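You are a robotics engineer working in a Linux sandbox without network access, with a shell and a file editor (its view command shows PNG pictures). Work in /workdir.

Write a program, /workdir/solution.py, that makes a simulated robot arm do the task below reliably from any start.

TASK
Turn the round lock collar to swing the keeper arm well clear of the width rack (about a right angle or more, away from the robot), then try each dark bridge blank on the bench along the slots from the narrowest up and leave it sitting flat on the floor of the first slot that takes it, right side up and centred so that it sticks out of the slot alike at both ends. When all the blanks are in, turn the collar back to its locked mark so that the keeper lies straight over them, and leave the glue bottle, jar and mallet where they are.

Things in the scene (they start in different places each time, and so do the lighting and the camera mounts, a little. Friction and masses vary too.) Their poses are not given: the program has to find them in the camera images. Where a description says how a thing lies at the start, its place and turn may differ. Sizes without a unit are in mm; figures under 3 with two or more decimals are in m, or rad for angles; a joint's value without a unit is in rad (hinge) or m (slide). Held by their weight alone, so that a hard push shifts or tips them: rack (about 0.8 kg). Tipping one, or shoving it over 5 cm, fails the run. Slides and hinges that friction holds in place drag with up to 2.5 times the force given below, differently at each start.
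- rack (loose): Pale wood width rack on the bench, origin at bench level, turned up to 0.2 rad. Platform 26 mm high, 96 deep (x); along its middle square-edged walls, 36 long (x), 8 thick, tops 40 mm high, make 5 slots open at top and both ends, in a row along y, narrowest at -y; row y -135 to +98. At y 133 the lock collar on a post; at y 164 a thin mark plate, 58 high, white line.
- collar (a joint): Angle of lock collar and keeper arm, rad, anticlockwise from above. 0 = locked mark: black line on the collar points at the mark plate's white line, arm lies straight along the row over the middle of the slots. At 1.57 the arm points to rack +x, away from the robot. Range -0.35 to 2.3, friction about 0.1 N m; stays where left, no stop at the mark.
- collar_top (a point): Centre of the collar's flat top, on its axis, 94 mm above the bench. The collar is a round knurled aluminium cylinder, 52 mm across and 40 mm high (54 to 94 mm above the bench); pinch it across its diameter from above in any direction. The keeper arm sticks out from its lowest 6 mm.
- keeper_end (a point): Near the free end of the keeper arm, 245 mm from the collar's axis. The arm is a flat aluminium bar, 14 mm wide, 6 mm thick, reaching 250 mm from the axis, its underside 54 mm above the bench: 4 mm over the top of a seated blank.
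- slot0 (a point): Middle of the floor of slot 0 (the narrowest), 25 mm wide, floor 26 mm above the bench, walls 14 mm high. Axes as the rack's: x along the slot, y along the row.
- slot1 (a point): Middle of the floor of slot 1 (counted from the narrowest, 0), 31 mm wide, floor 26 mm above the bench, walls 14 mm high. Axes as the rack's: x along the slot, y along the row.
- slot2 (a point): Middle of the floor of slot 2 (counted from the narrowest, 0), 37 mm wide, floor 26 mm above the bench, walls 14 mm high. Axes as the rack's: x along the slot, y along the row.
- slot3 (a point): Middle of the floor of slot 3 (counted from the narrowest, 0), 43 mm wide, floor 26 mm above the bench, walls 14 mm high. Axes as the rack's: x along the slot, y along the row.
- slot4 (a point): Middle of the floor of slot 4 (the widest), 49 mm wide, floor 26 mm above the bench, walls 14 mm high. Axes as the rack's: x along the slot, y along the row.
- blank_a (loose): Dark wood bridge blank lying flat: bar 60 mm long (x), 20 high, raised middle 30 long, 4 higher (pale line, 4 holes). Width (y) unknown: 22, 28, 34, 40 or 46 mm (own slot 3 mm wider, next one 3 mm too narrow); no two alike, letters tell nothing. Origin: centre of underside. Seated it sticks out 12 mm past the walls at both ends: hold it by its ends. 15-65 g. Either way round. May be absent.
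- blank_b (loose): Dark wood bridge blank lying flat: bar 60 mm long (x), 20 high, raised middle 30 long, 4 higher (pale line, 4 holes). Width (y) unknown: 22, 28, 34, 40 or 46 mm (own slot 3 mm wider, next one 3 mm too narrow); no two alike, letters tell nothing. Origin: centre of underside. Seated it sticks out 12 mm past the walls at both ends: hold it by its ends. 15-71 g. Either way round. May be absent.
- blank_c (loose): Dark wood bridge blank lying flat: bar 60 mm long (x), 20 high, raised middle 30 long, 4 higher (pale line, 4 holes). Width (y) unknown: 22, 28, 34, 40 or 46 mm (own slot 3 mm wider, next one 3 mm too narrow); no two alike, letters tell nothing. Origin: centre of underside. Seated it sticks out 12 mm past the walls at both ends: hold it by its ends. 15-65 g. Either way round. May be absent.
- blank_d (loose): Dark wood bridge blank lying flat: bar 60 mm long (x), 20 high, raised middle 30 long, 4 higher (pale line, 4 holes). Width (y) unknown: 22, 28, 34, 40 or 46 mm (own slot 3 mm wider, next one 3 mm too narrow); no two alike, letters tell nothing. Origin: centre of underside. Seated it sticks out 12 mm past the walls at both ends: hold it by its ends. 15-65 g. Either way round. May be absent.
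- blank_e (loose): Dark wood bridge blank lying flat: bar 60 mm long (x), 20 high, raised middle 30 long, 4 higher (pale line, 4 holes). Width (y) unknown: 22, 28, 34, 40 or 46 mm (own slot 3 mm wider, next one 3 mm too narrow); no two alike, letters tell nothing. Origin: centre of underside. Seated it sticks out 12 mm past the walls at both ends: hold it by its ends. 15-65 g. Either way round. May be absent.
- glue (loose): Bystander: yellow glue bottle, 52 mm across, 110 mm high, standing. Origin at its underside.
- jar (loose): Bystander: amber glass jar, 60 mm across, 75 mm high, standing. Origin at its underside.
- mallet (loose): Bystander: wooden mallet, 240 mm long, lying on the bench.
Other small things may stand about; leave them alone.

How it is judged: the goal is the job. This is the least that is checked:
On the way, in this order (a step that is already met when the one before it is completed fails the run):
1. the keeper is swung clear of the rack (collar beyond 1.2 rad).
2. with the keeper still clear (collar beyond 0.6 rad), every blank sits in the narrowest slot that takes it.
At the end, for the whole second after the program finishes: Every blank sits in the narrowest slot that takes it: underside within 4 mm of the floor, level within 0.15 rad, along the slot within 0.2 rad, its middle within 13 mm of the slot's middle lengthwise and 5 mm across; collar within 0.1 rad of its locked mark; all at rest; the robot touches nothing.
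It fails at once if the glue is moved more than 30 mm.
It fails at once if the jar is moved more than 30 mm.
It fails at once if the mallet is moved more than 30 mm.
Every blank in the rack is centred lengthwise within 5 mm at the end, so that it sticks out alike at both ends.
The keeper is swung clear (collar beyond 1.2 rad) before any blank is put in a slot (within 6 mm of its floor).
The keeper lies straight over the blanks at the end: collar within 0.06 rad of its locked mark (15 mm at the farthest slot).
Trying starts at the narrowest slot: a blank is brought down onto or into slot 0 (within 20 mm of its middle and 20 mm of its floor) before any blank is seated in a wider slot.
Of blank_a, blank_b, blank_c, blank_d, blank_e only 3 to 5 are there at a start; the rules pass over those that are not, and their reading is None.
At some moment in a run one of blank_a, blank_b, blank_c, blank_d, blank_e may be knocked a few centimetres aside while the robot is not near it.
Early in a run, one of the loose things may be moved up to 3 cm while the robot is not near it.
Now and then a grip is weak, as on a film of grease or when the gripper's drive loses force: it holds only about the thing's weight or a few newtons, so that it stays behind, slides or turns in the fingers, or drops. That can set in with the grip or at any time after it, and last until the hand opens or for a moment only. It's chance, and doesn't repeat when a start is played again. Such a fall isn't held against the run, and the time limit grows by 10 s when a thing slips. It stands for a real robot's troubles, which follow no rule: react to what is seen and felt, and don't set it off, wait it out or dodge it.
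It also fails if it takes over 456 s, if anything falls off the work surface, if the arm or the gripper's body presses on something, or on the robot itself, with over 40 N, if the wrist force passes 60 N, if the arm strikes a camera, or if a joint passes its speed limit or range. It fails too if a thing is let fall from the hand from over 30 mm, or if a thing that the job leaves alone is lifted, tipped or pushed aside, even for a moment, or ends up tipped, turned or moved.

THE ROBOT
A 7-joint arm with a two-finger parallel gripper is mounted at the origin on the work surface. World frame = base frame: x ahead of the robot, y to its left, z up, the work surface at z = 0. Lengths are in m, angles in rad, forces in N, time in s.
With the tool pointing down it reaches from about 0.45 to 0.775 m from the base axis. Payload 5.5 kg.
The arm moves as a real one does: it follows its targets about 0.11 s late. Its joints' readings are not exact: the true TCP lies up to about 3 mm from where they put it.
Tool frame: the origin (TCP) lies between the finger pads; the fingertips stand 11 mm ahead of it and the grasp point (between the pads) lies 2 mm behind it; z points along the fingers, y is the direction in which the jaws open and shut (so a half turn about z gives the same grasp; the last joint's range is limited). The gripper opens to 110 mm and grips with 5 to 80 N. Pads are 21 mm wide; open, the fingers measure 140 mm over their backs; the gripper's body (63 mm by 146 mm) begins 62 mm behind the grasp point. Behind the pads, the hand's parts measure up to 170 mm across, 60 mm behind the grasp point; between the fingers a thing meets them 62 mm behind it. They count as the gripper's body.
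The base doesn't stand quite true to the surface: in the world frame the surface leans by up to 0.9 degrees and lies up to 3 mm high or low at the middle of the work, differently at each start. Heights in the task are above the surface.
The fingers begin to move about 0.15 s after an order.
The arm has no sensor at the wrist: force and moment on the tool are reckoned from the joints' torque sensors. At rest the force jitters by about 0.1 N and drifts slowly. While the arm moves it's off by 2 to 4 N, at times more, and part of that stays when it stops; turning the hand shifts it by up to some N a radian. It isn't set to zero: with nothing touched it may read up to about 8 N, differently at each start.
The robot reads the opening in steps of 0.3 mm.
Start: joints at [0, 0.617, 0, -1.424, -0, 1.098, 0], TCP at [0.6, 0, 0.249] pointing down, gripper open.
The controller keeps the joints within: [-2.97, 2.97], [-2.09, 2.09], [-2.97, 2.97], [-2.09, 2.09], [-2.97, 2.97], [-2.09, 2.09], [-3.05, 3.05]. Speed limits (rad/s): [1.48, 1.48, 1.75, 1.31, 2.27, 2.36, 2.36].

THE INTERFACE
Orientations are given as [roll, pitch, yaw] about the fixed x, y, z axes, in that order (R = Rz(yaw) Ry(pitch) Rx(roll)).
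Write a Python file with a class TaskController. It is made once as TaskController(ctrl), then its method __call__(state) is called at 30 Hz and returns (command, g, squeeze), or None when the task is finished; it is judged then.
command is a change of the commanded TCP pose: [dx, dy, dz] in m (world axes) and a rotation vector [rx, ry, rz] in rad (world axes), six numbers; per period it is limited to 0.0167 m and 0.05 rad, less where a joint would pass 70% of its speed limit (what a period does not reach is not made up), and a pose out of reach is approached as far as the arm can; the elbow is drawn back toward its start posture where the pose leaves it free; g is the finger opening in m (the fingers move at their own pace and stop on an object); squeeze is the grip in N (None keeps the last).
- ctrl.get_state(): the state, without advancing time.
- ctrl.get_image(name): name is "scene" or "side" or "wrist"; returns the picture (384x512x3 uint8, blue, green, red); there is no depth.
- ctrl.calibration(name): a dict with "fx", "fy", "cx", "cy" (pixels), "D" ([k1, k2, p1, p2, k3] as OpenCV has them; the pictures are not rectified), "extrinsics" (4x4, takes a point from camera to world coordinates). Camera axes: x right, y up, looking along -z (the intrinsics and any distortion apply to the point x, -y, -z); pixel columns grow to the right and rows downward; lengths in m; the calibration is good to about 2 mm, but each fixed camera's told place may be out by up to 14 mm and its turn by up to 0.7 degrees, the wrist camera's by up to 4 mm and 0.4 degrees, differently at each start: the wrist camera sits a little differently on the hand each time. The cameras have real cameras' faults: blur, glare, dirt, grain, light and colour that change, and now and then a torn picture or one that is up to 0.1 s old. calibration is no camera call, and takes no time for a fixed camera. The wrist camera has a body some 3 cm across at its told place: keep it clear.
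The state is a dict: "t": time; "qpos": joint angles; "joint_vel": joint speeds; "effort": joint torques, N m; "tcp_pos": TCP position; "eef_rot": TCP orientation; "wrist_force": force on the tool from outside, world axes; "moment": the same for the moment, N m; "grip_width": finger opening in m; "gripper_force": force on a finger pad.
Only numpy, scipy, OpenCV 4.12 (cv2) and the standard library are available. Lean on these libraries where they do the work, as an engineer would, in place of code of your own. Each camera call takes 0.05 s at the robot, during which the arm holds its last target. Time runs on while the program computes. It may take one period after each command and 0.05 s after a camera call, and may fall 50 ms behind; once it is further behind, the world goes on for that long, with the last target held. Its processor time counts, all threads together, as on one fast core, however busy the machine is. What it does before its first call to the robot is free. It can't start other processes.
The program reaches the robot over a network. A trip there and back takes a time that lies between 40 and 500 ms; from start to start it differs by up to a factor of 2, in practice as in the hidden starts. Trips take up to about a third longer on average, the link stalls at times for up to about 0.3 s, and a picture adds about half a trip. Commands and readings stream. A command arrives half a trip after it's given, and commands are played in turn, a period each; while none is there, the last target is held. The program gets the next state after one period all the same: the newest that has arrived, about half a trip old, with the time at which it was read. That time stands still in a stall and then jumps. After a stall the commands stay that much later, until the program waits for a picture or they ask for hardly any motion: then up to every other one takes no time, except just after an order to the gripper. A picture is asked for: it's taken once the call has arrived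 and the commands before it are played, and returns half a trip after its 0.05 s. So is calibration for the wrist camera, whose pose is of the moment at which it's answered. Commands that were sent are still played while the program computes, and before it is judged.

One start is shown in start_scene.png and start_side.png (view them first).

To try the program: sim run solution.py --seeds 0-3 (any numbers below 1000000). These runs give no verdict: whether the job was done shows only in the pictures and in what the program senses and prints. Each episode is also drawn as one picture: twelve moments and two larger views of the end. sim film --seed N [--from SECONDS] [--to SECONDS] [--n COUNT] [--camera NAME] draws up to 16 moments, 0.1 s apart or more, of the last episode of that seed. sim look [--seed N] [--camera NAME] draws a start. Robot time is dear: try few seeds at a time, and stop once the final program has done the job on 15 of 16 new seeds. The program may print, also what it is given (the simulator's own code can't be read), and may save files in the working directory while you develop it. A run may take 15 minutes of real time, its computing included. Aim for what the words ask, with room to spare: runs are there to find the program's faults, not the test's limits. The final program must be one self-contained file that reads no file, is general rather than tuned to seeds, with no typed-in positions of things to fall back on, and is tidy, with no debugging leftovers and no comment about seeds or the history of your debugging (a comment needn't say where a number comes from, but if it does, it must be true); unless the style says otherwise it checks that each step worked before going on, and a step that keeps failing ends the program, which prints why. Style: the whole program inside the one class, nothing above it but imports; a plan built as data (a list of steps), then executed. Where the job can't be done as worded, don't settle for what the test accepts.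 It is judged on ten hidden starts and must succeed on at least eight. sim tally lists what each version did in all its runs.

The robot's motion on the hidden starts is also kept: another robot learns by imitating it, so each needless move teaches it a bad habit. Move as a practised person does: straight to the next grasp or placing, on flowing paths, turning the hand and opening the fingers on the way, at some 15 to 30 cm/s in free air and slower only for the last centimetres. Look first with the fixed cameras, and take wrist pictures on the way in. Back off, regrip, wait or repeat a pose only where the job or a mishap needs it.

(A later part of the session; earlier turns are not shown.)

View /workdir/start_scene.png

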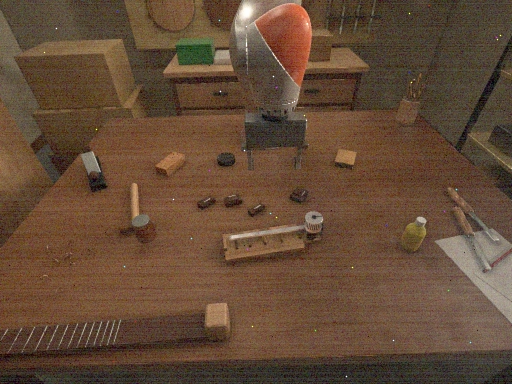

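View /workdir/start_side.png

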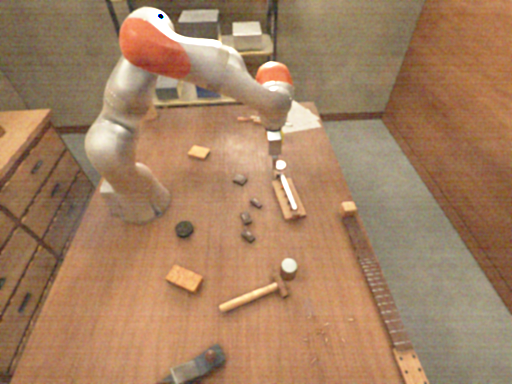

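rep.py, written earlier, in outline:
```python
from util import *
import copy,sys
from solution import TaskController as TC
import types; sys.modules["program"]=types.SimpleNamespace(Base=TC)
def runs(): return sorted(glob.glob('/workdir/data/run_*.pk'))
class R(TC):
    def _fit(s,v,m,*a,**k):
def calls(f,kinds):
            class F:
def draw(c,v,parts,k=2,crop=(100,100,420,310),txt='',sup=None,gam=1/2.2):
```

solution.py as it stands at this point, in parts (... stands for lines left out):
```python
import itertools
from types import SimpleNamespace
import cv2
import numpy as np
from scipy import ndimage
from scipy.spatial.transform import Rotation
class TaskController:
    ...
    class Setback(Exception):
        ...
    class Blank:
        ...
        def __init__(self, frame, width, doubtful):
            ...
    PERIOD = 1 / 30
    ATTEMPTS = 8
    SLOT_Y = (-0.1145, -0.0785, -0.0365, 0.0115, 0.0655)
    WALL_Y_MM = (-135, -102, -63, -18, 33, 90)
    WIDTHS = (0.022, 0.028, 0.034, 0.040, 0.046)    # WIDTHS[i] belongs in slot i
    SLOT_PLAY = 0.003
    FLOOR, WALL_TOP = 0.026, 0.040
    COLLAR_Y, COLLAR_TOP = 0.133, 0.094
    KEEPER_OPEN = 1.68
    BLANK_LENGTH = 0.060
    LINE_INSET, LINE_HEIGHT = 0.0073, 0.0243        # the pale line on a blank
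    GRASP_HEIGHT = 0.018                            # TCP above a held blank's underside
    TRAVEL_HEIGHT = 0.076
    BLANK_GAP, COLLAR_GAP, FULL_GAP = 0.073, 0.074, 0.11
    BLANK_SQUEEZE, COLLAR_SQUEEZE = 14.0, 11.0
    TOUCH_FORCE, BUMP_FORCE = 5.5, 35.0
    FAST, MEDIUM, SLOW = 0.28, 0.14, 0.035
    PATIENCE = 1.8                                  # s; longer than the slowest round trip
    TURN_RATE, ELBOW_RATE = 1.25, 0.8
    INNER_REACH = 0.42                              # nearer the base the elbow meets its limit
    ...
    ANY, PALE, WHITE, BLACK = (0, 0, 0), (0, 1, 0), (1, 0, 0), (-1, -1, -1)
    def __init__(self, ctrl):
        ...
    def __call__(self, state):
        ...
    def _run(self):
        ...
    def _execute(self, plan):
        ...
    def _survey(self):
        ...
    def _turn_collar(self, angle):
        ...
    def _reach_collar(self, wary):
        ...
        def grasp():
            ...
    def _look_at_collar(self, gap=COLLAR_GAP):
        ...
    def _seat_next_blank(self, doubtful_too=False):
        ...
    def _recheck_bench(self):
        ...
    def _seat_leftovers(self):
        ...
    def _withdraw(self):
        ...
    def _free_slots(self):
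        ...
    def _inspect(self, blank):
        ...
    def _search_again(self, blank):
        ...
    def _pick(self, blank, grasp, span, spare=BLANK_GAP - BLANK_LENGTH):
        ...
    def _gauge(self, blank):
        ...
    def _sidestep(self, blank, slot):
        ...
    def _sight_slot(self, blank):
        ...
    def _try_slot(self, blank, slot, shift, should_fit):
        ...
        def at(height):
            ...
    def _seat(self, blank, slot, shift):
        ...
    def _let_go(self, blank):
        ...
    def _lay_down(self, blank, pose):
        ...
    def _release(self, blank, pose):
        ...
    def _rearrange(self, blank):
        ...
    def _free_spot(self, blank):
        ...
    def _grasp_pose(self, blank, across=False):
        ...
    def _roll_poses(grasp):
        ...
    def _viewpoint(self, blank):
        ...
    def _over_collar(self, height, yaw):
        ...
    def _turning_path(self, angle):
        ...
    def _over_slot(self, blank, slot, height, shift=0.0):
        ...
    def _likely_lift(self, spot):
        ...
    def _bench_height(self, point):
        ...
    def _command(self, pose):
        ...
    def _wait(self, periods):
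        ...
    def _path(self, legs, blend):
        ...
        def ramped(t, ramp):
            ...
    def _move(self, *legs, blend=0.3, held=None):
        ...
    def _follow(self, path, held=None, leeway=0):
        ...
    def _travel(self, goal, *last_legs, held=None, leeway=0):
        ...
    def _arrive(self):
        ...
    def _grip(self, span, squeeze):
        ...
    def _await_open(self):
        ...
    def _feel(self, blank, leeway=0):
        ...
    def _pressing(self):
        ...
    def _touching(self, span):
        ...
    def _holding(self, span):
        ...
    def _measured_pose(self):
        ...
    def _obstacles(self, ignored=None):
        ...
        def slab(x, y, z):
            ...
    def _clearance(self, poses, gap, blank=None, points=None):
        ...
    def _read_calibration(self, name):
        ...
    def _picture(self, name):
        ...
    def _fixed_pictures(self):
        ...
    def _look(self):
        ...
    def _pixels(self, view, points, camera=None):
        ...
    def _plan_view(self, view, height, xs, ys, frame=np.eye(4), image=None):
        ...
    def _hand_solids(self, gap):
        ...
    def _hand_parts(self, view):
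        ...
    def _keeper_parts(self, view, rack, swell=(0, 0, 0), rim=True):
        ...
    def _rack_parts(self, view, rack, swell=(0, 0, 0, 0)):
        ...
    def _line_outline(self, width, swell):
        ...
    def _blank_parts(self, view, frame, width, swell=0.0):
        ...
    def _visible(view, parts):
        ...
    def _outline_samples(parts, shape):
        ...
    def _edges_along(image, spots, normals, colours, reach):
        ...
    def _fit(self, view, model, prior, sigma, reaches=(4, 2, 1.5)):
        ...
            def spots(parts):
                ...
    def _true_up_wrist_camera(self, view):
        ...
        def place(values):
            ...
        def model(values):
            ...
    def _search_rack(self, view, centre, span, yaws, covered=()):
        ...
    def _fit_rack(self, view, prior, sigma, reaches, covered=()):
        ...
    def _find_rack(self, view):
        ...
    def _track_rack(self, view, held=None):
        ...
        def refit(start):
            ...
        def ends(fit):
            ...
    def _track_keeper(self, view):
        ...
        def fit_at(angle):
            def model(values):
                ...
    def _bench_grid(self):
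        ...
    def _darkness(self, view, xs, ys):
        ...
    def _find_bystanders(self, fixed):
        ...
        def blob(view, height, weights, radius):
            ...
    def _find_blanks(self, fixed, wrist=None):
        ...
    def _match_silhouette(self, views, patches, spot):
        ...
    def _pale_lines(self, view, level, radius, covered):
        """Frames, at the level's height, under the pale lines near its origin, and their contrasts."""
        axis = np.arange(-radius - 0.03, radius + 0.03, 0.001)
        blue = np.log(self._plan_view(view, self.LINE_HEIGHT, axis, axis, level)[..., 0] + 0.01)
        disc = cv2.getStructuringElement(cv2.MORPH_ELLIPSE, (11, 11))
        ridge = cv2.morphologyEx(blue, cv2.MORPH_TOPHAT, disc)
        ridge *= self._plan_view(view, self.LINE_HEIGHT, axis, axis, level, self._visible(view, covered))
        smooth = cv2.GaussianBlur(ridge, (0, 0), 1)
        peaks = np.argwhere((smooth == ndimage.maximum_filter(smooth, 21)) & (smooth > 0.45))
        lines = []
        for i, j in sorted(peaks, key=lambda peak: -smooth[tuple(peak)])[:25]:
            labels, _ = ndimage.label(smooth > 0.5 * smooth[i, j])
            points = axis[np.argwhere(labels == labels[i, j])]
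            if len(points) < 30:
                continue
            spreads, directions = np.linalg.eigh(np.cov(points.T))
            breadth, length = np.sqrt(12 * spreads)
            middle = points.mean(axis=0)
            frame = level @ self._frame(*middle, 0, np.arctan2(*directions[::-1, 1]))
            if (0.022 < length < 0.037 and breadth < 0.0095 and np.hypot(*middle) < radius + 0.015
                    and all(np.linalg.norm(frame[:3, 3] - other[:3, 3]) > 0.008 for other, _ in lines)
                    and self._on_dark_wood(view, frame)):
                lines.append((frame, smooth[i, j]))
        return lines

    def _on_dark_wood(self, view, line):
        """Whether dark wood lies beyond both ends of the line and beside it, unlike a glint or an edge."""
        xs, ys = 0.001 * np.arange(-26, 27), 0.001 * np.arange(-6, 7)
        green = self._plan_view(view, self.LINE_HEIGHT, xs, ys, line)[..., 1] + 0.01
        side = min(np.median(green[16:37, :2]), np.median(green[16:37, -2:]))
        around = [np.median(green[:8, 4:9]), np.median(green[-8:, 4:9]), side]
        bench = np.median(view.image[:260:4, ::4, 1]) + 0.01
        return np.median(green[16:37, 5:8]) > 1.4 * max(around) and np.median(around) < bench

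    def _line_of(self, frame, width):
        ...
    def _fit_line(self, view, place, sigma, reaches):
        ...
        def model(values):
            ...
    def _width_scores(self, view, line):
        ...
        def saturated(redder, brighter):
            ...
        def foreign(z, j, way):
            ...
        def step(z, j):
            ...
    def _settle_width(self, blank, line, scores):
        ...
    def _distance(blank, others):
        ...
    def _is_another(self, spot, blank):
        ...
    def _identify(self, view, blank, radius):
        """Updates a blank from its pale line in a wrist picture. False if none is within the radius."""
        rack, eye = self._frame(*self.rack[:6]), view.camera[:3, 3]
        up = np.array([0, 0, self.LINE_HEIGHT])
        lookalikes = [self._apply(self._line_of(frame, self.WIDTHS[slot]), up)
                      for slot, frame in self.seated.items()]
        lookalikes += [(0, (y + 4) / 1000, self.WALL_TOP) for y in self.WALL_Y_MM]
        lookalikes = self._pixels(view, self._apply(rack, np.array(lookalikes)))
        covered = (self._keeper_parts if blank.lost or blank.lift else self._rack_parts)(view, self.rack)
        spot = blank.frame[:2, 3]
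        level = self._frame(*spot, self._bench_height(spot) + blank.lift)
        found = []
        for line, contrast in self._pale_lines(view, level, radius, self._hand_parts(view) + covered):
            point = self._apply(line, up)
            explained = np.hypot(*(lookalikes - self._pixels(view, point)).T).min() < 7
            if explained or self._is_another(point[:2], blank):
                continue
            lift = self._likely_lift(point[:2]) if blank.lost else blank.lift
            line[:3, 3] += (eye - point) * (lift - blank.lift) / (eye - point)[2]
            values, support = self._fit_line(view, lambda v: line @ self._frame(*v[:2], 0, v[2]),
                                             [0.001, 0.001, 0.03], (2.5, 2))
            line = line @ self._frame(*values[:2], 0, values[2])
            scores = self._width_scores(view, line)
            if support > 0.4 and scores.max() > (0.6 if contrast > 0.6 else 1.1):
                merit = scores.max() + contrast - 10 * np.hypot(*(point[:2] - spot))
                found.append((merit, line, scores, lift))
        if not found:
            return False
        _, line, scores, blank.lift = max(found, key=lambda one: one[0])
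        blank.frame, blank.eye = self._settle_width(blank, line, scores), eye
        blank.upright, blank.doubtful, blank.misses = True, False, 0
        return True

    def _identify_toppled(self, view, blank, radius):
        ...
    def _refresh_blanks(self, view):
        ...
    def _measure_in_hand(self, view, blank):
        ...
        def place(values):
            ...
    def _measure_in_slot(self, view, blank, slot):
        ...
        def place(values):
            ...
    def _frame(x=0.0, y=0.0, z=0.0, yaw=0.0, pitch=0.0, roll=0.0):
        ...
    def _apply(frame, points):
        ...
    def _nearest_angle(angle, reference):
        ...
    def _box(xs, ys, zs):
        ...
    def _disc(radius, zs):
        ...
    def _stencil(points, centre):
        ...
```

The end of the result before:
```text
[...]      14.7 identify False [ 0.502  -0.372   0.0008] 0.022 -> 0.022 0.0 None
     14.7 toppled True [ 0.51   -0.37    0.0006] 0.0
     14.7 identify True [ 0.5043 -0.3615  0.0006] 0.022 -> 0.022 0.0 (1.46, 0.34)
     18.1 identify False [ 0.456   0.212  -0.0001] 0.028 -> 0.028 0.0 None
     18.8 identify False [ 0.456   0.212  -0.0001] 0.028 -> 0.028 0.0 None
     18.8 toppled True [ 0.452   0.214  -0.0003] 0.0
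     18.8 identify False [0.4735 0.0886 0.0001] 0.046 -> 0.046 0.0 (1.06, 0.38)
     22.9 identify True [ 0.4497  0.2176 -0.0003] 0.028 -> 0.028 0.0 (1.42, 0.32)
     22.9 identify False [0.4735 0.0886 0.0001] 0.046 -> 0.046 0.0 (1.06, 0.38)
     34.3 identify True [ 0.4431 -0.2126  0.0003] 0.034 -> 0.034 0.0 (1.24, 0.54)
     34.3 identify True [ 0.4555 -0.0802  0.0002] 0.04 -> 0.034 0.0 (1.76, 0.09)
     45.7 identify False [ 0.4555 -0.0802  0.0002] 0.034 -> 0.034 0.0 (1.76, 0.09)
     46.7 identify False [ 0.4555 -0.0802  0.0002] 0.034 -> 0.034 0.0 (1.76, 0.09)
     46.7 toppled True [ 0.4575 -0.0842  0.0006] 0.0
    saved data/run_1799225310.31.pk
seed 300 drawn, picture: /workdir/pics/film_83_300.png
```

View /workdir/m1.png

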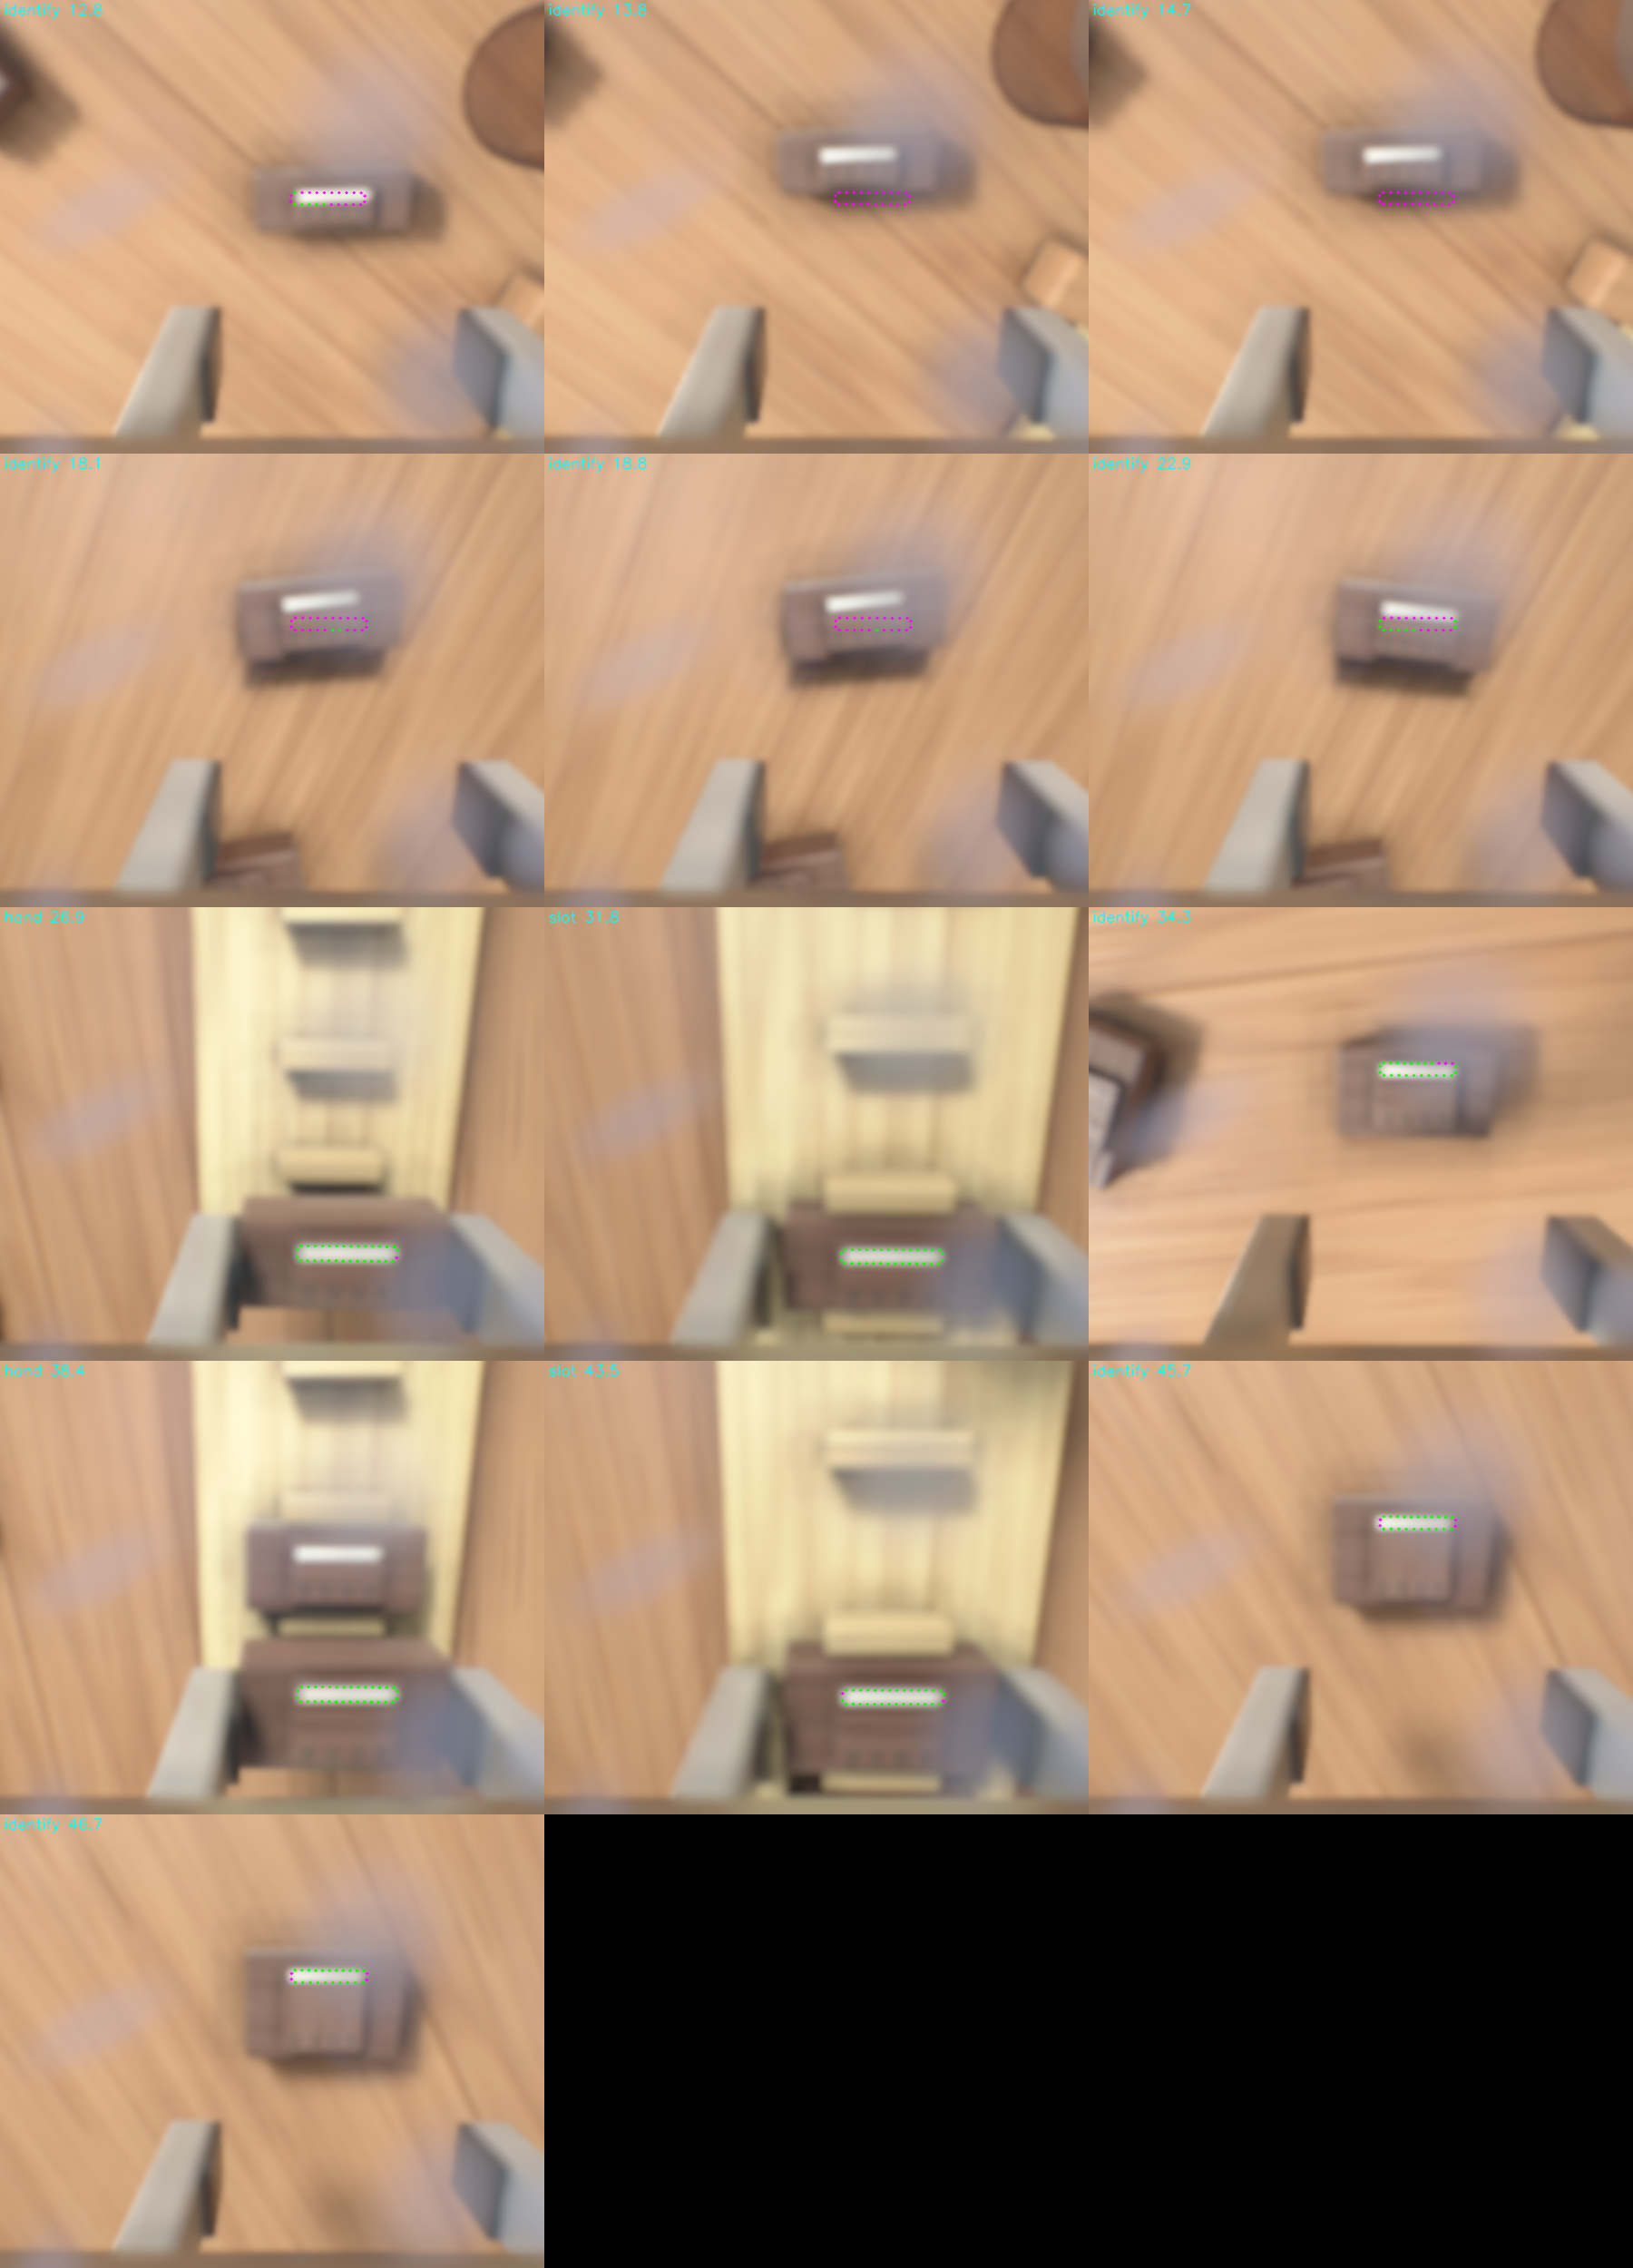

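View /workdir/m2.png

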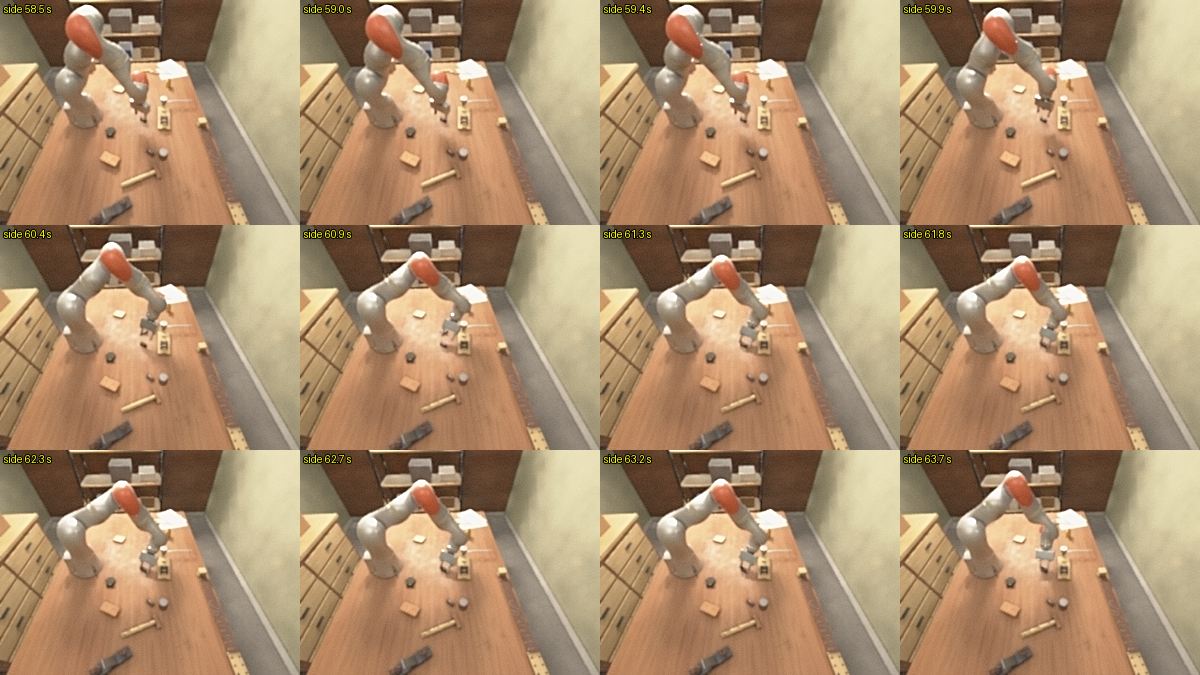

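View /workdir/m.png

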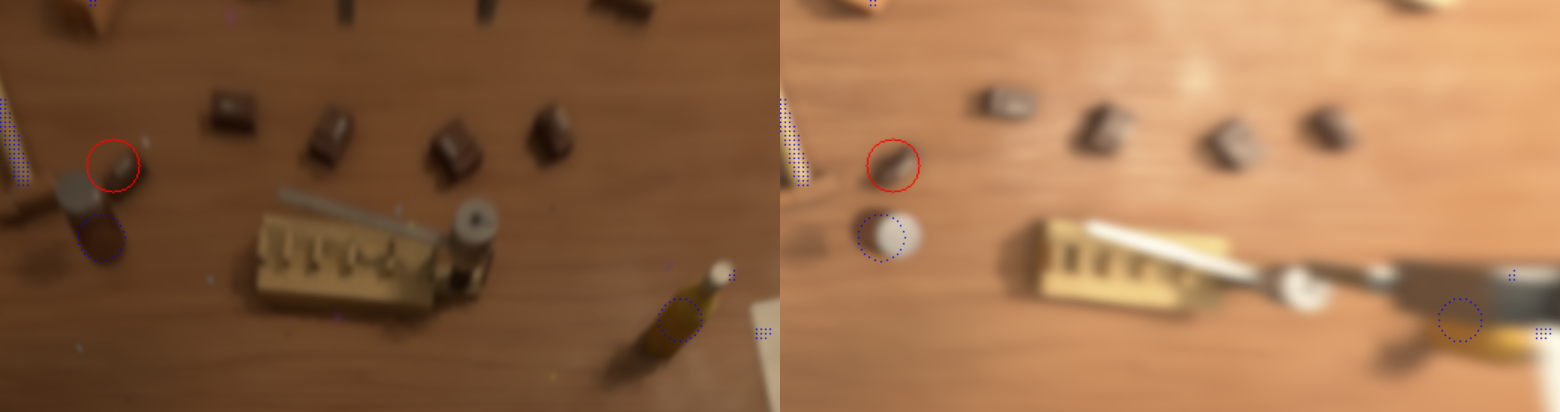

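```bash
cd /workdir && cat > t37.py <<'E'
from rep import *
import re
src=open('solution.py').read().replace("            if (0.022 < length","            print('     cand',round(smooth[i,j],2),round(length*1e3,1),round(breadth*1e3,1),self._on_dark_wood(view,frame))\n            if (0.022 < length").replace("            if support > 0.4 and","            print('     fit',support,scores.max())\n            if support > 0.4 and").replace("        return np.median(green[16:37, 5:8])","        print('     wood',np.median(green[16:37, 5:8]),around,bench)\n        return np.median(green[16:37, 5:8])")
ns={}; exec(src,ns); T2=ns['TaskController']
for c,v,w,a,t in calls(runs()[0],('identify',)):
    if a[1]>.062 and (17<t<23 or t>45):
        print(t); p=T2(c.ctrl); p.__dict__.update(c.__dict__); print(p._identify(v,*a))
E
python3 t37.py; cat > roll.py <<'E'
Dev=TaskController
class TaskController(Dev):
    on=False
    def _seat_next_blank(s,*a):
        b=min(s.blanks,key=lambda b:np.hypot(*(b.frame[:2,3]-[.4555,-.08])))
        for k in range(3):
            yield from s._inspect(b); b.upright=False; s.on=True; yield from s._rearrange(b)
        raise StopIteration
    def __call__(s,st):
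        if s.on and (np.linalg.norm(st['wrist_force']-s.rest_force)>15): print(round(st['t'],2),st['tcp_pos'],s.pose,s._measured_pose()[3:],st['wrist_force'],st['qpos'])
        return super().__call__(st)
E
cat dev.py roll.py > stop.py; mkdir -p s300; mv data/run_* s300/; sim run stop.py --seeds 300 | grep -v "rack d\|^ *File\|^ *yield\|\^\^" | cut -c1-230 | head -70
```

```text
18.05
     wood 0.76213294 [np.float32(0.2996097), np.float32(0.22533411), np.float32(0.26917386)] 0.38234308
     cand 1.14 19.5 4.2 True
False
18.8333
     wood 0.76305056 [np.float32(0.2992428), np.float32(0.22362532), np.float32(0.26736087)] 0.38170868
     cand 1.17 19.3 4.3 True
False
22.875
     wood 0.7229817 [np.float32(0.2659525), np.float32(0.22585326), np.float32(0.26821434)] 0.38195568
     cand 1.02 23.7 4.1 True
     wood 0.7229817 [np.float32(0.2659525), np.float32(0.22585326), np.float32(0.26821434)] 0.38195568
     fit 0.8177688082458219 1.4214591830968857
True
45.7333
     wood 0.7308786 [np.float32(0.25970247), np.float32(0.20062622), np.float32(0.25024557)] 0.40201032
     cand 1.23 20.5 4.4 True
False
46.7
     wood 0.72889316 [np.float32(0.26017028), np.float32(0.1981026), np.float32(0.24985513)] 0.4018493
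     cand 1.23 21.0 4.3 True
False
seed 300: ran (59.82 s, 1.38 s of it while the program computed)
  peaks (forces smoothed over 0.04 s; joint_speed as a share of its limit): {'wrist_N': 18.51, 'joint_speed': 0.65}
  printed:
      4.4   keeper -0.191 [ 0.  -0.7]
      5.7   keeper -0.18 [ 0.1 -0.8]
      9.2   keeper 1.664 [-0.  -0.3]
     12.3 identify True [ 0.4527 -0.0818  0.0001] 0.04 -> 0.04 0.0 (1.27, 0.35)
     12.3 identify False [ 0.424  -0.214   0.0004] 0.034 -> 0.034 0.0 None
     12.3 rearrange False 0.0 [0.0716]
     22.9 identify False [ 0.4628 -0.0634  0.0001] 0.04 -> 0.04 0.0 (1.27, 0.35)
     23.7 identify False [ 0.4628 -0.0634  0.0001] 0.04 -> 0.04 0.0 (1.27, 0.35)
     23.7 toppled True [ 0.4608 -0.0734  0.0001] 0.0
     23.7 rearrange False 0.0 [0.0672]
    27.3 s, seat blank 1: the grip has gone weak
     30.3 identify False [ 0.4608 -0.0734  0.0001] 0.04 -> 0.04 0.0 (1.27, 0.35)
     31.0 identify False [ 0.4608 -0.0734  0.0001] 0.04 -> 0.04 0.0 (1.27, 0.35)
     31.0 toppled True [ 0.4668 -0.0774  0.0001] 0.0
     31.0 rearrange False 0.0 [0.0661]
     36.8 identify False [ 0.4668 -0.0774  0.0001] 0.04 -> 0.04 0.0 (1.27, 0.35)
     37.6 identify False [ 0.4668 -0.0774  0.0001] 0.04 -> 0.04 0.0 (1.27, 0.35)
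     37.6 toppled True [ 0.4728 -0.0834  0.0001] 0.0
     37.6 identify False [ 0.424  -0.214   0.0004] 0.034 -> 0.034 0.0 None
     37.6 rearrange False 0.0 [0.0566]
     48.4 identify False [ 0.4772 -0.0628  0.0001] 0.04 -> 0.04 0.0 (1.27, 0.35)
     49.2 identify False [ 0.4772 -0.0628  0.0001] 0.04 -> 0.04 0.0 (1.27, 0.35)
     49.2 toppled True [ 0.4812 -0.0788  0.0001] 0.0
     49.2 rearrange False 0.0 [0.0487]
    57.14 [ 0.4812 -0.0787  0.0221] [ 0.4812 -0.0788  0.0211  1.3614 -0.7854  0.    ] [ 1.3613 -0.7854  0.    ] [-8.137  -5.8921 18.3405] [-0.9684  1.1245  0.5657 -1.7176  0.3072  0.7411 -2.2365]
    57.17 [ 0.4812 -0.0787  0.0219] [ 0.4812 -0.0788  0.0211  1.3614 -0.7854  0.    ] [ 1.3613 -0.786   0.0004] [-7.9617 -5.0546 17.5143] [-0.9673  1.1245  0.5642 -1.7174  0.3093  0.7415 -2.2384]
    57.2 [ 0.4812 -0.0787  0.0218] [ 0.4812 -0.0788  0.0211  1.3614 -0.7854  0.    ] [ 1.3614 -0.7862  0.0005] [-8.1792 -4.2983 17.2604] [-0.9665  1.1243  0.563  -1.7172  0.3109  0.7416 -2.2397]
    57.23 [ 0.4812 -0.0786  0.0217] [ 0.4812 -0.0788  0.0211  1.3614 -0.7854  0.    ] [ 1.3615 -0.7862  0.0004] [-8.3165 -4.4977 16.9627] [-0.9657  1.124   0.5619 -1.7172  0.3125  0.7419 -2.241 ]
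    57.26 [ 0.4812 -0.0786  0.0217] [ 0.4812 -0.0788  0.0211  1.3614 -0.7854  0.    ] [ 1.3616 -0.7863  0.0004] [-8.9419 -4.823  20.1787] [-0.9647  1.1236  0.5605 -1.7171  0.3146  0.7422 -2.2427]
    Traceback (most recent call last):
    StopIteration
    
    The above exception was the direct cause of the following exception:
    
    Traceback (most recent call last):
    RuntimeError: generator raised StopIteration
    
    saved data/run_1799225372.91.pk
seed 300 drawn, picture: /workdir/pics/film_84_300.png
1 run
```

```bash
cd /workdir && cat > t38.py <<'E'
from rep import *
rec,log,cams=pickle.load(open(runs()[0],'rb'))
for st,pose,gap in log[::4]:
    if 37.6<st['t']<48: print('%.2f'%st['t'],(np.array(st['tcp_pos'])*1e3).round(1),(pose[:3]*1e3).round(1),pose[3:],np.array(st['qpos']),np.abs(st['joint_vel']/np.array([1.48, 1.48, 1.75, 1.31, 2.27, 2.36, 2.36])).max().round(2),np.array(st['wrist_force']).round(0))
E
python3 t38.py
```

```text
37.69 [ 460.3 -116.8   76.1] [ 460.3 -116.8   76.1] [1.41 0.   0.  ] [-0.32  0.68  0.09 -1.91 -0.11  0.56 -1.56] 0.0 [-3.  2.  3.]
37.80 [ 460.3 -116.8   76.1] [ 460.3 -116.8   76.1] [1.41 0.   0.  ] [-0.32  0.68  0.09 -1.91 -0.11  0.56 -1.56] 0.0 [-3.  2.  3.]
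37.97 [ 460.3 -116.8   76.1] [ 460.3 -116.8   76.1] [1.41 0.   0.  ] [-0.32  0.68  0.09 -1.91 -0.11  0.56 -1.56] 0.0 [-3.  2.  3.]
38.08 [ 460.3 -116.8   76.1] [ 460.3 -116.8   76.1] [1.41 0.   0.  ] [-0.32  0.68  0.09 -1.91 -0.11  0.56 -1.57] 0.01 [-3.  2.  3.]
38.23 [ 460.3 -116.8   76.1] [ 460.4 -116.5   76.1] [1.41 0.   0.  ] [-0.32  0.68  0.09 -1.91 -0.11  0.56 -1.57] 0.01 [-3.  2.  3.]
38.37 [ 460.3 -116.8   76.1] [ 461.4 -113.1   76.1] [1.4  0.04 0.  ] [-0.32  0.68  0.09 -1.91 -0.1   0.56 -1.57] 0.01 [-3.  2.  3.]
38.48 [ 460.3 -116.8   76.1] [ 463.3 -106.2   76.1] [1.4  0.12 0.  ] [-0.32  0.68  0.09 -1.91 -0.1   0.56 -1.57] 0.01 [-3.  2.  3.]
38.64 [ 460.3 -116.8   76.1] [465.5 -98.6  76.1] [1.4 0.2 0. ] [-0.31  0.68  0.08 -1.91 -0.1   0.56 -1.57] 0.02 [-3.  2.  3.]
38.73 [ 460.3 -116.6   76.1] [467.7 -91.   76.1] [1.39 0.28 0.  ] [-0.31  0.68  0.08 -1.91 -0.1   0.56 -1.57] 0.11 [-3.  1.  3.]
38.90 [ 461.4 -112.3   75.9] [469.9 -83.5  76.1] [1.39 0.37 0.  ] [-0.23  0.68  0.03 -1.91 -0.13  0.56 -1.5 ] 0.51 [-3.  1.  2.]
38.98 [ 462.4 -108.6   75.8] [472.1 -75.9  76.1] [1.38 0.45 0.  ] [-0.17  0.68 -0.02 -1.91 -0.16  0.56 -1.44] 0.61 [-3.  0.  1.]
39.17 [465.5 -97.7  75.7] [474.3 -68.3  76.1] [1.38 0.53 0.  ] [ 0.01  0.7  -0.13 -1.9  -0.23  0.58 -1.29] 0.61 [-2.  0.  1.]
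39.21 [466.2 -95.3  75.7] [476.5 -60.7  76.1] [1.37 0.62 0.  ] [ 0.05  0.7  -0.15 -1.89 -0.25  0.59 -1.25] 0.59 [-3.  1.  1.]
39.38 [468.9 -85.9  75.7] [478.6 -53.3  75.5] [1.37 0.7  0.  ] [ 0.19  0.74 -0.23 -1.87 -0.3   0.64 -1.12] 0.52 [-2.  2. -0.]
39.52 [471.4 -77.4  75.8] [479.1 -53.3  56.4] [1.36 0.76 0.  ] [ 0.29  0.78 -0.29 -1.84 -0.34  0.69 -1.02] 0.44 [-3.  1. -0.]
39.70 [474.4 -67.5  75.8] [476.9 -64.   41. ] [1.36 0.78 0.  ] [ 0.4   0.83 -0.34 -1.8  -0.38  0.76 -0.93] 0.36 [-3. -0. -1.]
39.83 [476.6 -59.9  75.9] [474.2 -76.7  27.9] [1.36 0.79 0.  ] [ 0.46  0.88 -0.36 -1.76 -0.41  0.83 -0.86] 0.3 [-2.  1. -1.]
39.97 [478.8 -53.3  72. ] [472.9 -83.2  21.3] [1.36 0.79 0.  ] [ 0.51  0.93 -0.38 -1.72 -0.42  0.89 -0.81] 0.35 [-3.  3.  2.]
40.08 [479.  -54.2  56.7] [472.8 -83.4  21.1] [1.36 0.79 0.  ] [ 0.53  0.99 -0.39 -1.69 -0.43  0.91 -0.77] 0.31 [-2.  5. -2.]
40.23 [476.8 -64.8  40.3] [472.8 -83.4  21.1] [1.36 0.79 0.  ] [ 0.53  1.04 -0.4  -1.69 -0.45  0.89 -0.75] 0.15 [-3.  3.  0.]
40.36 [474.2 -76.7  28. ] [472.8 -83.4  21.1] [1.36 0.79 0.  ] [ 0.52  1.07 -0.41 -1.69 -0.45  0.86 -0.74] 0.1 [-3.  2. -0.]
40.46 [473.  -81.8  22.9] [472.8 -83.4  21.1] [1.36 0.79 0.  ] [ 0.51  1.08 -0.41 -1.69 -0.46  0.84 -0.74] 0.04 [-2.  3. -0.]
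40.58 [472.8 -83.2  21.4] [472.8 -83.4  21.1] [1.36 0.79 0.  ] [ 0.51  1.08 -0.41 -1.69 -0.46  0.84 -0.74] 0.01 [-3.  3. -0.]
40.74 [472.8 -83.4  21.2] [472.8 -83.4  22.4] [1.36 0.79 0.  ] [ 0.51  1.08 -0.4  -1.69 -0.46  0.84 -0.74] 0.0 [-3.  4.  1.]
40.90 [472.8 -83.4  21.2] [472.8 -83.4  38. ] [1.36 0.79 0.  ] [ 0.5   1.08 -0.4  -1.69 -0.46  0.84 -0.74] 0.0 [-3.  4.  1.]
41.03 [472.8 -83.4  21.2] [472.8 -83.4  46.1] [1.36 0.77 0.  ] [ 0.5   1.08 -0.4  -1.69 -0.46  0.84 -0.74] 0.0 [-3.  4.  1.]
41.09 [472.8 -83.4  21.2] [472.8 -83.4  46.1] [1.36 0.72 0.  ] [ 0.5   1.08 -0.4  -1.69 -0.47  0.84 -0.74] 0.0 [-3.  4.  1.]
41.28 [472.7 -83.3  24. ] [472.8 -83.4  46.1] [1.36 0.64 0.  ] [ 0.5   1.07 -0.4  -1.7  -0.47  0.84 -0.74] 0.1 [-2.  2. -3.]
41.42 [472.8 -83.4  37.5] [472.8 -83.4  46.1] [1.36 0.56 0.  ] [ 0.5   1.04 -0.4  -1.71 -0.47  0.86 -0.75] 0.16 [-3.  3.  1.]
41.57 [472.9 -83.2  45.2] [472.8 -83.4  46.1] [1.36 0.47 0.  ] [ 0.49  1.01 -0.4  -1.72 -0.47  0.85 -0.76] 0.13 [-3.  4. -2.]
41.70 [472.8 -83.2  45.8] [472.8 -83.4  46.1] [1.36 0.39 0.  ] [ 0.46  0.98 -0.38 -1.74 -0.46  0.82 -0.79] 0.22 [-2.  3. -2.]
41.83 [472.7 -83.3  45.8] [472.8 -83.4  46.1] [1.36 0.31 0.  ] [ 0.41  0.94 -0.35 -1.77 -0.44  0.76 -0.83] 0.28 [-2.  2. -2.]
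41.97 [472.6 -83.4  45.8] [472.8 -83.4  46.1] [1.36 0.22 0.  ] [ 0.35  0.89 -0.32 -1.79 -0.42  0.71 -0.89] 0.32 [-2.  2. -1.]
42.11 [472.6 -83.3  45.8] [472.8 -83.4  46.1] [1.36 0.14 0.  ] [ 0.28  0.85 -0.27 -1.82 -0.39  0.67 -0.95] 0.35 [-2.  2. -2.]
42.23 [472.6 -83.3  45.8] [472.8 -83.4  46.1] [1.36 0.06 0.  ] [ 0.21  0.82 -0.23 -1.84 -0.35  0.63 -1.01] 0.41 [-3.  2. -1.]
42.37 [472.6 -83.3  45.8] [472.8 -83.4  46.1] [ 1.36 -0.03  0.  ] [ 0.12  0.79 -0.17 -1.85 -0.31  0.59 -1.09] 0.46 [-1.  2. -1.]
42.50 [472.5 -83.3  45.7] [472.8 -83.4  46.1] [ 1.36 -0.11  0.  ] [ 0.03  0.77 -0.11 -1.87 -0.27  0.56 -1.18] 0.5 [-3.  3. -1.]
42.63 [472.5 -83.3  45.7] [472.8 -83.4  46.1] [ 1.36 -0.19  0.  ] [-0.07  0.76 -0.03 -1.88 -0.22  0.54 -1.27] 0.54 [-3.  2. -2.]
42.75 [472.5 -83.3  45.7] [472.8 -83.4  46.1] [ 1.36 -0.28  0.  ] [-0.17  0.75  0.04 -1.88 -0.18  0.52 -1.35] 0.56 [-3.  2. -2.]
42.90 [472.5 -83.3  45.7] [472.8 -83.4  46.1] [ 1.36 -0.36  0.  ] [-0.29  0.75  0.13 -1.89 -0.11  0.51 -1.46] 0.57 [-3.  2. -1.]
42.99 [472.5 -83.3  45.7] [472.8 -83.4  46.1] [ 1.36 -0.44  0.  ] [-0.37  0.76  0.18 -1.89 -0.08  0.51 -1.53] 0.57 [-3.  2. -1.]
43.17 [472.4 -83.3  45.6] [472.8 -83.4  46.1] [ 1.36 -0.53  0.  ] [-0.51  0.79  0.29 -1.88 -0.02  0.52 -1.65] 0.54 [-2.  2. -0.]
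43.27 [472.5 -83.3  45.7] [472.8 -83.4  46.1] [ 1.36 -0.61  0.  ] [-0.59  0.81  0.35 -1.87  0.02  0.53 -1.72] 0.51 [-3.  1.  0.]
43.41 [472.5 -83.3  45.7] [472.8 -83.4  46.1] [ 1.36 -0.69  0.  ] [-0.69  0.84  0.42 -1.86  0.06  0.55 -1.81] 0.46 [-2. -0.  1.]
43.57 [472.5 -83.3  45.7] [472.8 -83.4  46.1] [ 1.36 -0.76  0.  ] [-0.79  0.89  0.49 -1.85  0.11  0.58 -1.91] 0.4 [-2. -1.  0.]
43.68 [472.6 -83.3  45.7] [472.8 -83.4  45.4] [ 1.36 -0.78  0.  ] [-0.86  0.93  0.53 -1.83  0.14  0.61 -1.97] 0.35 [-2. -0. -0.]
43.83 [472.6 -83.3  45.8] [472.8 -83.4  41.1] [ 1.36 -0.79  0.  ] [-0.93  0.99  0.57 -1.81  0.18  0.66 -2.05] 0.29 [-3.  0. -0.]
43.97 [472.6 -83.3  45.8] [472.8 -83.4  36.4] [ 1.36 -0.79  0.  ] [-0.98  1.03  0.6  -1.78  0.21  0.7  -2.11] 0.24 [-3. -0. -1.]
44.11 [472.7 -83.5  45.8] [472.8 -83.4  31.7] [ 1.36 -0.79  0.  ] [-1.02  1.07  0.62 -1.76  0.23  0.74 -2.16] 0.12 [-3. -0. -0.]
44.23 [472.8 -83.5  44.6] [472.8 -83.4  27.1] [ 1.36 -0.79  0.  ] [-1.02  1.09  0.62 -1.75  0.25  0.75 -2.18] 0.05 [-4. -0.  0.]
44.36 [472.8 -83.4  41. ] [472.8 -83.4  22.5] [ 1.36 -0.79  0.  ] [-1.02  1.09  0.61 -1.75  0.26  0.75 -2.19] 0.04 [-4.  0.  1.]
44.37 [472.8 -83.4  40.7] [472.8 -83.4  21.1] [ 1.36 -0.79  0.  ] [-1.02  1.09  0.61 -1.75  0.26  0.75 -2.19] 0.04 [-3.  0.  1.]
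44.63 [472.8 -83.4  31.5] [472.8 -83.4  21.1] [ 1.36 -0.79  0.  ] [-1.    1.11  0.59 -1.74  0.28  0.75 -2.22] 0.04 [-3. -1.  0.]
44.76 [472.8 -83.3  28.7] [472.8 -83.4  21.1] [ 1.36 -0.79  0.  ] [-1.    1.11  0.58 -1.74  0.28  0.74 -2.22] 0.01 [-3. -1. -1.]
44.82 [472.8 -83.3  28.2] [472.8 -83.4  21.1] [ 1.36 -0.79  0.  ] [-1.    1.11  0.58 -1.74  0.28  0.74 -2.22] 0.01 [-3. -1.  1.]
45.03 [472.8 -83.4  22.6] [472.8 -83.4  21.1] [ 1.36 -0.79  0.  ] [-0.99  1.12  0.57 -1.73  0.29  0.74 -2.24] 0.03 [-3. -1. -1.]
45.17 [472.8 -83.4  21.3] [472.8 -83.4  21.1] [ 1.36 -0.79  0.  ] [-0.99  1.12  0.57 -1.73  0.3   0.74 -2.25] 0.03 [-3. -1. -1.]
45.29 [472.8 -83.4  21.1] [472.8 -83.4  21.1] [ 1.36 -0.79  0.  ] [-0.98  1.12  0.56 -1.73  0.31  0.74 -2.25] 0.03 [-4. -1. -0.]
45.43 [472.8 -83.4  21.1] [472.8 -83.4  25.7] [ 1.36 -0.79  0.  ] [-0.98  1.12  0.55 -1.73  0.32  0.74 -2.26] 0.03 [-3. -1.  0.]
45.55 [472.8 -83.4  21.1] [472.8 -83.4  42.8] [ 1.36 -0.79  0.  ] [-0.98  1.12  0.55 -1.73  0.32  0.74 -2.27] 0.03 [-3. -1.  0.]
45.68 [472.8 -83.4  21.1] [472.8 -83.4  61.3] [ 1.36 -0.79  0.  ] [-0.97  1.11  0.54 -1.73  0.33  0.74 -2.27] 0.02 [-4. -1.  0.]
45.82 [472.8 -83.4  21.1] [472.8 -83.4  70.9] [ 1.36 -0.79  0.  ] [-0.97  1.11  0.54 -1.73  0.34  0.75 -2.28] 0.02 [-3. -1.  0.]
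45.97 [472.8 -83.4  21.4] [472.8 -83.4  71.8] [ 1.36 -0.78  0.  ] [-0.96  1.11  0.53 -1.73  0.35  0.75 -2.28] 0.02 [-4. -1. -1.]
46.04 [472.7 -83.3  23.6] [472.7 -84.   77. ] [ 1.36 -0.76  0.  ] [-0.96  1.1   0.53 -1.73  0.35  0.75 -2.28] 0.09 [-4. -1. -2.]
46.04 [472.7 -83.3  23.6] [472.3 -85.6  79.8] [ 1.36 -0.69  0.  ] [-0.96  1.1   0.53 -1.73  0.35  0.75 -2.28] 0.09 [-4. -1. -2.]
46.37 [472.9 -83.4  61.4] [471.9 -87.6  83. ] [ 1.36 -0.61  0.  ] [-0.96  1.02  0.54 -1.76  0.38  0.8  -2.26] 0.17 [-4. -0.  1.]
46.47 [473.  -83.4  68.7] [471.5 -89.6  86.2] [ 1.36 -0.52  0.  ] [-0.96  1.    0.54 -1.77  0.39  0.81 -2.26] 0.07 [-4.  1.  1.]
46.63 [472.8 -83.5  71.7] [471.1 -91.5  89.3] [ 1.36 -0.44  0.  ] [-0.96  0.99  0.53 -1.77  0.39  0.81 -2.26] 0.06 [-4. -0. -2.]
46.75 [472.6 -83.9  75.3] [470.7 -93.5  92.5] [ 1.36 -0.36  0.  ] [-0.95  0.97  0.52 -1.78  0.4   0.81 -2.25] 0.16 [-4. -1. -1.]
46.91 [472.2 -85.5  79.1] [470.3 -95.5  95.7] [ 1.36 -0.27  0.  ] [-0.91  0.92  0.49 -1.8   0.38  0.78 -2.22] 0.27 [-3. -1. -1.]
46.99 [472.  -86.6  81. ] [469.8 -97.4  98.9] [ 1.36 -0.19  0.  ] [-0.87  0.88  0.47 -1.81  0.37  0.76 -2.19] 0.29 [-3.  0. -1.]
47.15 [471.5 -88.9  84.8] [469.4 -99.4 102.1] [ 1.36 -0.11  0.  ] [-0.8   0.82  0.42 -1.83  0.34  0.72 -2.12] 0.34 [-4.  0.  0.]
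47.23 [471.2 -90.   86.6] [ 469.1 -101.1  104.8] [ 1.36 -0.03  0.  ] [-0.76  0.79  0.4  -1.84  0.32  0.7  -2.08] 0.36 [-3.  0.  0.]
47.42 [470.6 -92.8  91.1] [ 468.9 -101.9  106. ] [ 1.36 -0.    0.  ] [-0.65  0.73  0.32 -1.86  0.27  0.67 -1.98] 0.41 [-1. -0.  1.]
47.57 [470.1 -95.1  94.7] [ 468.9 -101.9  106.1] [1.36 0.   0.  ] [-0.56  0.69  0.25 -1.88  0.21  0.65 -1.89] 0.45 [-2. -1.  1.]
47.70 [469.7 -97.   97.9] [ 468.9 -101.9  106.1] [1.36 0.   0.  ] [-0.47  0.66  0.19 -1.88  0.15  0.63 -1.8 ] 0.48 [-3.  1.  1.]
```

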